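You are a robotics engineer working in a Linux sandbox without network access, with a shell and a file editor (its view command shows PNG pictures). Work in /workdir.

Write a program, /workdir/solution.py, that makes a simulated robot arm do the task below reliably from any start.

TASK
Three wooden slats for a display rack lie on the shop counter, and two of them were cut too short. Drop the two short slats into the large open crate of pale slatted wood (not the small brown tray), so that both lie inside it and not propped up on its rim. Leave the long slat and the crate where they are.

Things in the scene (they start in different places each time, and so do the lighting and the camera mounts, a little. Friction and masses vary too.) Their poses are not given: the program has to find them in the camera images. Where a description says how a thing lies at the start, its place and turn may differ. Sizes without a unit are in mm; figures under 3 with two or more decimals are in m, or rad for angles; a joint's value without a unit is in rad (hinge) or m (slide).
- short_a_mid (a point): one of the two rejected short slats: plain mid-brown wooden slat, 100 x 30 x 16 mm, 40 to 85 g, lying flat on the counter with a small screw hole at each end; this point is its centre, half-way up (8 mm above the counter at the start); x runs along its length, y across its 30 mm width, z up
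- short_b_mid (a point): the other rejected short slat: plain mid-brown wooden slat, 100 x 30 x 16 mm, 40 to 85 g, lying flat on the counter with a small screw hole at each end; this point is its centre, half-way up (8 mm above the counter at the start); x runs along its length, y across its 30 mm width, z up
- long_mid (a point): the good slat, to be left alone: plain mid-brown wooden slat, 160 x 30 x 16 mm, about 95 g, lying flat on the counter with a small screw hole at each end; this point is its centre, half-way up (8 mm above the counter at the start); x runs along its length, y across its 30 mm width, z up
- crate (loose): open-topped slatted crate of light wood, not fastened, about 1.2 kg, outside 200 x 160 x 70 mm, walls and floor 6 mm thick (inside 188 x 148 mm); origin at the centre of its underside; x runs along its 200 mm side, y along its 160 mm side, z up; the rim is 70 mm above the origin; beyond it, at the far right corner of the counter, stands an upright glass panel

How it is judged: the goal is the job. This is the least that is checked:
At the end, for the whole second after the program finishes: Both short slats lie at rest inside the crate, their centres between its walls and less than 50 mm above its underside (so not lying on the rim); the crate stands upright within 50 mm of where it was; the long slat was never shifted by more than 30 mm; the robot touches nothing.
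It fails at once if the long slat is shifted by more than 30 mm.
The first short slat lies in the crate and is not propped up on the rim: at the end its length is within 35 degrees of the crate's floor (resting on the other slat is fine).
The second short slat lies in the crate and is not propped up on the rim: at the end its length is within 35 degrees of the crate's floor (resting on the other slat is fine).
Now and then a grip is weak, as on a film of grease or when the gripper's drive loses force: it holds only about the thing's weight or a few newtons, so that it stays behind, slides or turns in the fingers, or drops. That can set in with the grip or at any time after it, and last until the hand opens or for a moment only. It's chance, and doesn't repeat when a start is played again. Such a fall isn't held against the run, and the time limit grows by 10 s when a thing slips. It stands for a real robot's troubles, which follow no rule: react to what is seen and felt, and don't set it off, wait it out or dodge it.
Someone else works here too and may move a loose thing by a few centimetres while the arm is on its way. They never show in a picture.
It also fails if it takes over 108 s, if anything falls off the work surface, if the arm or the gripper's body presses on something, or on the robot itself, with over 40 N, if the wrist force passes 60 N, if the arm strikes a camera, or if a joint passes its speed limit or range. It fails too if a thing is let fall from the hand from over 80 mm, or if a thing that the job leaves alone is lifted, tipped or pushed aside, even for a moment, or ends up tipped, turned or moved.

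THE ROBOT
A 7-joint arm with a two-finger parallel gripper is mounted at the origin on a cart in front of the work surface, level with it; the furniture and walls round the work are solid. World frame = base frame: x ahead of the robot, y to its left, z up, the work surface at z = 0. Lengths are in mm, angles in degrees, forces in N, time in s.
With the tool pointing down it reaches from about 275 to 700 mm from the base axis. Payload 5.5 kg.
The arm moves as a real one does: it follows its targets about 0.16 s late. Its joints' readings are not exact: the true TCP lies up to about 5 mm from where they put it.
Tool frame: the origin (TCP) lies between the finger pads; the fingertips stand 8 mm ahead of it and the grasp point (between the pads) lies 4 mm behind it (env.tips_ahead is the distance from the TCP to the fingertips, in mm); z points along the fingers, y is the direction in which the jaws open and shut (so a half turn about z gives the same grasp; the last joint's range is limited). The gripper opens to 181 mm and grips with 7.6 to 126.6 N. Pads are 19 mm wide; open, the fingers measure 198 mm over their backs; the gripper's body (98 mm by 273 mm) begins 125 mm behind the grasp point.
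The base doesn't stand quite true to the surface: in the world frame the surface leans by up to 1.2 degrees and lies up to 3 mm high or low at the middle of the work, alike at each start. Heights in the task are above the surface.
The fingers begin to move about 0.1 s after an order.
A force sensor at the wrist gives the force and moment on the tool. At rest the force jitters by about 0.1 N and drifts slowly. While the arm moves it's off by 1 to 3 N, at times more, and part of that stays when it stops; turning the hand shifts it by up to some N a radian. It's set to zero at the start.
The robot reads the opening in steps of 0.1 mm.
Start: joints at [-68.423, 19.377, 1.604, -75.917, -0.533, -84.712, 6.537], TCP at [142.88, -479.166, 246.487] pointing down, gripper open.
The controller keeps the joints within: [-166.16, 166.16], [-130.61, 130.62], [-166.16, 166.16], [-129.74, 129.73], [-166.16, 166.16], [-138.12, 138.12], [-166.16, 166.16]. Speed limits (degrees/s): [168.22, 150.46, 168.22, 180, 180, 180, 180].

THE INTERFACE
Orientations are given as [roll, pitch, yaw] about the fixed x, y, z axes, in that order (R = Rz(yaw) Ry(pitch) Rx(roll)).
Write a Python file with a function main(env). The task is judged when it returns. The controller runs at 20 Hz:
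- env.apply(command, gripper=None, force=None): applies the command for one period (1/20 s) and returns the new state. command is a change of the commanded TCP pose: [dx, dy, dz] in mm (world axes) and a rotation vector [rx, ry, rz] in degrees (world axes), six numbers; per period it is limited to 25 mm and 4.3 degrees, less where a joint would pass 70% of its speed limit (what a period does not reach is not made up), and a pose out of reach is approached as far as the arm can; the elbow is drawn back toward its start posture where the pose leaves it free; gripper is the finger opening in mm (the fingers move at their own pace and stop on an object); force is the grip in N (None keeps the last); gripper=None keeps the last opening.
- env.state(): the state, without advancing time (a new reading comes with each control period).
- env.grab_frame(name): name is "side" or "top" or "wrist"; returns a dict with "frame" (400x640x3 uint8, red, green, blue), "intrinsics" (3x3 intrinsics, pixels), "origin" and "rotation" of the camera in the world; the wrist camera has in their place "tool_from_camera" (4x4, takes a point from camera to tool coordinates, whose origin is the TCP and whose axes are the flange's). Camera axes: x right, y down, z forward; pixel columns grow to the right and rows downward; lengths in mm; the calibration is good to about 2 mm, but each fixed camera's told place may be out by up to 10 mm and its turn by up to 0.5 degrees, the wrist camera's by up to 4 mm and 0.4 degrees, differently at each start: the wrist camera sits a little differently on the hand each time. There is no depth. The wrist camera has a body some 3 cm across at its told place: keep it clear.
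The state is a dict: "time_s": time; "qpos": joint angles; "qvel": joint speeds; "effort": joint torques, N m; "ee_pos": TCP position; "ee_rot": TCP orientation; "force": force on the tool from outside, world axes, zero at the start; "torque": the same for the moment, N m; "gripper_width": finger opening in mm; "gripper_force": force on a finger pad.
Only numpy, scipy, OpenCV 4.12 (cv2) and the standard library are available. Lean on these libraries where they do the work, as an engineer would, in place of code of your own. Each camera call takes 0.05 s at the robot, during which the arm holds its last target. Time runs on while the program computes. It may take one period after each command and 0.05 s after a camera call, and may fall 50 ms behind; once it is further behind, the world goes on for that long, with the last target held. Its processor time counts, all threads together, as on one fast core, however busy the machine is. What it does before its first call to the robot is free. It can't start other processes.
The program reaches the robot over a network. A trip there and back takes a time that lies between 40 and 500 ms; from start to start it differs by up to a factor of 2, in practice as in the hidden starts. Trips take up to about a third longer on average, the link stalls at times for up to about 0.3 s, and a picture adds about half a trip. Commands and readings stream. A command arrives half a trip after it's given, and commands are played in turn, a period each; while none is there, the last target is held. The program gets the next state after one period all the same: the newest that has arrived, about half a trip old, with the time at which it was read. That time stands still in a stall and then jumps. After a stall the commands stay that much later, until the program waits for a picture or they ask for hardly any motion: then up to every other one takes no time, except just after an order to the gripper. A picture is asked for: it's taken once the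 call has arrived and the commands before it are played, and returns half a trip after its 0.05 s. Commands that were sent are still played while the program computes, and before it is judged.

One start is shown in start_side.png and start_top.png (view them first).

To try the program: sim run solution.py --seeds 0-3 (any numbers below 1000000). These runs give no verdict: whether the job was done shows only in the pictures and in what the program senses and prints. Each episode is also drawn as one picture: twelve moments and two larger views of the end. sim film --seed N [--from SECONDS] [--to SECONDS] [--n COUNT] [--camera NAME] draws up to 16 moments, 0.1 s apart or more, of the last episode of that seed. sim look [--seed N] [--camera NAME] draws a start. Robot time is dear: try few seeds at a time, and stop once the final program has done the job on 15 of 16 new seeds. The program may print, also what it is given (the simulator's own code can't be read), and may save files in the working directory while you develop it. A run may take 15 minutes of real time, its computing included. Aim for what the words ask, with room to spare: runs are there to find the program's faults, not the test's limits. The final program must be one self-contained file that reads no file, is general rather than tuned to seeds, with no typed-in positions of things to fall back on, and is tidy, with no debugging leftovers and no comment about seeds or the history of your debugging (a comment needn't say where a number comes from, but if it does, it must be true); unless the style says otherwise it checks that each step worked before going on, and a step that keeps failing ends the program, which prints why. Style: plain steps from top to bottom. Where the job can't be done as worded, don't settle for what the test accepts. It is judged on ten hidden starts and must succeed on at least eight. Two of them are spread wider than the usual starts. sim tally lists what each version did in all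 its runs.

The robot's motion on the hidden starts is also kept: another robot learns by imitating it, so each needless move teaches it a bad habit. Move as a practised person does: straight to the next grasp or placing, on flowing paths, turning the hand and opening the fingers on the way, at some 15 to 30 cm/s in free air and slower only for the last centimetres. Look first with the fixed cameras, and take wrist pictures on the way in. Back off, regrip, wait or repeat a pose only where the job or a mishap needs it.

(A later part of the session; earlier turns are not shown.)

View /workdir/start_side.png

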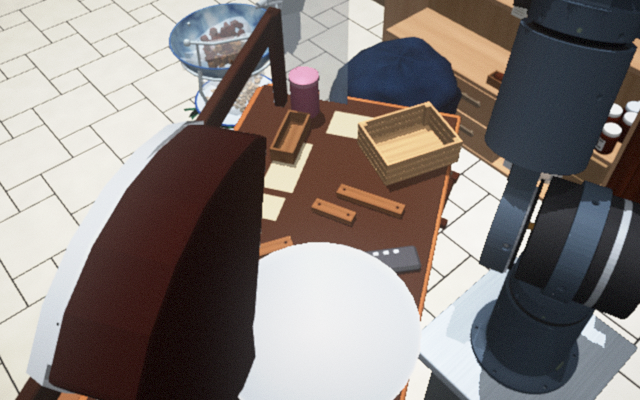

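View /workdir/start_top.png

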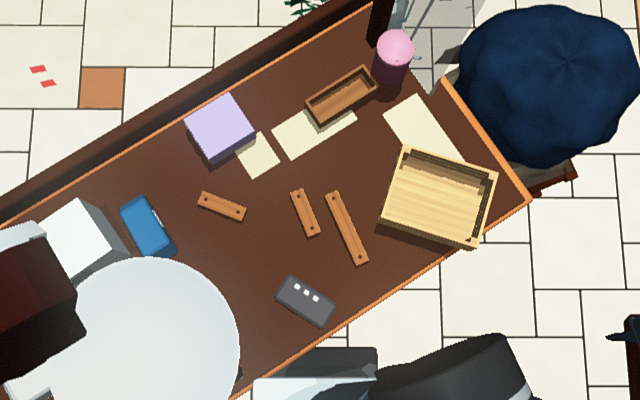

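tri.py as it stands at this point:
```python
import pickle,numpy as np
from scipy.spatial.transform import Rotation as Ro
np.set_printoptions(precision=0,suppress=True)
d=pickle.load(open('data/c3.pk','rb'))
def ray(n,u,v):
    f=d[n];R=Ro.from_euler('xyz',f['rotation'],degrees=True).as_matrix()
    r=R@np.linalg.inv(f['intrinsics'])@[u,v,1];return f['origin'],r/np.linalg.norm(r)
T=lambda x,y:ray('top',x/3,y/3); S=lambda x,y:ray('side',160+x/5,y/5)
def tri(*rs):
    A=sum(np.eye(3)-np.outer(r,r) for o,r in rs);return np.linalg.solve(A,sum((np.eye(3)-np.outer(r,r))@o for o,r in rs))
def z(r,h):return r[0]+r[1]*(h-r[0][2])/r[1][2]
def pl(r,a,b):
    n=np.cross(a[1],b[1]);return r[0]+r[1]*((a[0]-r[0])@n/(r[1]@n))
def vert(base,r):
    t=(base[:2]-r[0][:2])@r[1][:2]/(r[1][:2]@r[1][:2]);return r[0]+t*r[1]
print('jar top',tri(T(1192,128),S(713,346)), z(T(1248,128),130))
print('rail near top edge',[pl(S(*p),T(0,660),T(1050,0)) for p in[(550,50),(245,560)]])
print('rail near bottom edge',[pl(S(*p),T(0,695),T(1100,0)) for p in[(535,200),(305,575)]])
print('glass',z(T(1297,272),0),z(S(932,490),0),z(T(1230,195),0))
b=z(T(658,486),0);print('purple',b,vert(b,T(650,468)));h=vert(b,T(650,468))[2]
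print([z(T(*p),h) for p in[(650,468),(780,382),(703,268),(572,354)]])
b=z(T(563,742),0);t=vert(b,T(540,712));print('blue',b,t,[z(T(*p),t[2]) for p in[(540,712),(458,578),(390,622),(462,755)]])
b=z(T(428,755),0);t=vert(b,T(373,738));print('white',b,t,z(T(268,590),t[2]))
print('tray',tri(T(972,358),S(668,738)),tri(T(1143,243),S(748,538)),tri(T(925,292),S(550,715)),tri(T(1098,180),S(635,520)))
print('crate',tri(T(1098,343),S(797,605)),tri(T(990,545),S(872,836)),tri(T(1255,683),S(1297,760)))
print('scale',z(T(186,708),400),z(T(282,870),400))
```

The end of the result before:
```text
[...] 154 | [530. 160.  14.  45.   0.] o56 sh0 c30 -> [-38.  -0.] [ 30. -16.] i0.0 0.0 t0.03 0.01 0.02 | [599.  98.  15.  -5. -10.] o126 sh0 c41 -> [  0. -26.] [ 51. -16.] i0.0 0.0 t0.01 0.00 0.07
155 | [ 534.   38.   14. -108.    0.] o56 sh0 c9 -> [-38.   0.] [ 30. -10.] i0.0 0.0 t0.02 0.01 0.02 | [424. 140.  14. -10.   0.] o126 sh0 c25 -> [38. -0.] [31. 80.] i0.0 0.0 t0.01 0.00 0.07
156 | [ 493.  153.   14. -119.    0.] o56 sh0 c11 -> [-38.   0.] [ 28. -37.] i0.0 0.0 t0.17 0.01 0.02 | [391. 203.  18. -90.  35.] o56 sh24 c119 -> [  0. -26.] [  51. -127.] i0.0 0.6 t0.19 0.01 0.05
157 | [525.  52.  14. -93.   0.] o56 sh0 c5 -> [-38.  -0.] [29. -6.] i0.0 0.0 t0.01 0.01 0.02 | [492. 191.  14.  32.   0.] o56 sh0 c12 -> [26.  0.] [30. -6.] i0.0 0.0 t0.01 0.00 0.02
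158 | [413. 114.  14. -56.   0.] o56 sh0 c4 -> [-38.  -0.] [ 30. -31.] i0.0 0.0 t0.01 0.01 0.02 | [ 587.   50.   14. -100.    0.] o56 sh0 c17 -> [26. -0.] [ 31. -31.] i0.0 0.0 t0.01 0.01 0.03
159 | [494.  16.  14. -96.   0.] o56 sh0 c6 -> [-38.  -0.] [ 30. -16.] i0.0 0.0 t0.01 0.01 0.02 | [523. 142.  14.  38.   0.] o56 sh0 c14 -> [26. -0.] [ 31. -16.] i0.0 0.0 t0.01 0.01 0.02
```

```bash
cd /workdir; python3 - <<'E'
import pickle,cv2,numpy as np
exec(open('tri.py').read().split("print('jar")[0])
def pr(n,P):
    f=d[n];R=Ro.from_euler('xyz',f['rotation'],degrees=True).as_matrix();q=(P-f['origin'])@R@f['intrinsics'].T;return q[:2]/q[2]
g=lambda im:cv2.resize(((im[:,:,::-1]/255)**.5*255).astype('u1'),None,fx=2,fy=2,interpolation=cv2.INTER_CUBIC)
a,b=g(d['top']['frame']),g(d['side']['frame'])
for p,c in(((62,236),(0,0,255)),((94,290),(0,255,0)),((50,220),(255,0,0)),((88,282),(0,255,255))):
    cv2.circle(a,(p[0]*2,p[1]*2),3,c,-1)
    for h in range(100,700,50):
        P=z(ray('top',*p),h);q=tuple((pr('side',P)*2).astype(int));cv2.circle(b,q,3,c,-1)
        if h%100==0:cv2.putText(b,str(h),q,0,.4,c);print(p,P)
cv2.imwrite('m.png',np.hstack([a[:,:600],b[:,:900]]))
E
```

View /workdir/m.png

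```text
(62, 236) [418. 540. 100.]
(62, 236) [407. 503. 200.]
(62, 236) [396. 465. 300.]
(62, 236) [385. 428. 400.]
(62, 236) [374. 391. 500.]
(62, 236) [364. 354. 600.]
(94, 290) [313. 475. 100.]
(94, 290) [311. 443. 200.]
(94, 290) [308. 411. 300.]
(94, 290) [306. 379. 400.]
(94, 290) [303. 347. 500.]
(94, 290) [300. 315. 600.]
(50, 220) [450. 564. 100.]
(50, 220) [436. 525. 200.]
(50, 220) [423. 486. 300.]
(50, 220) [409. 447. 400.]
(50, 220) [396. 408. 500.]
(50, 220) [383. 369. 600.]
(88, 282) [329. 487. 100.]
(88, 282) [325. 454. 200.]
(88, 282) [321. 421. 300.]
(88, 282) [317. 388. 400.]
(88, 282) [314. 355. 500.]
(88, 282) [310. 322. 600.]
```

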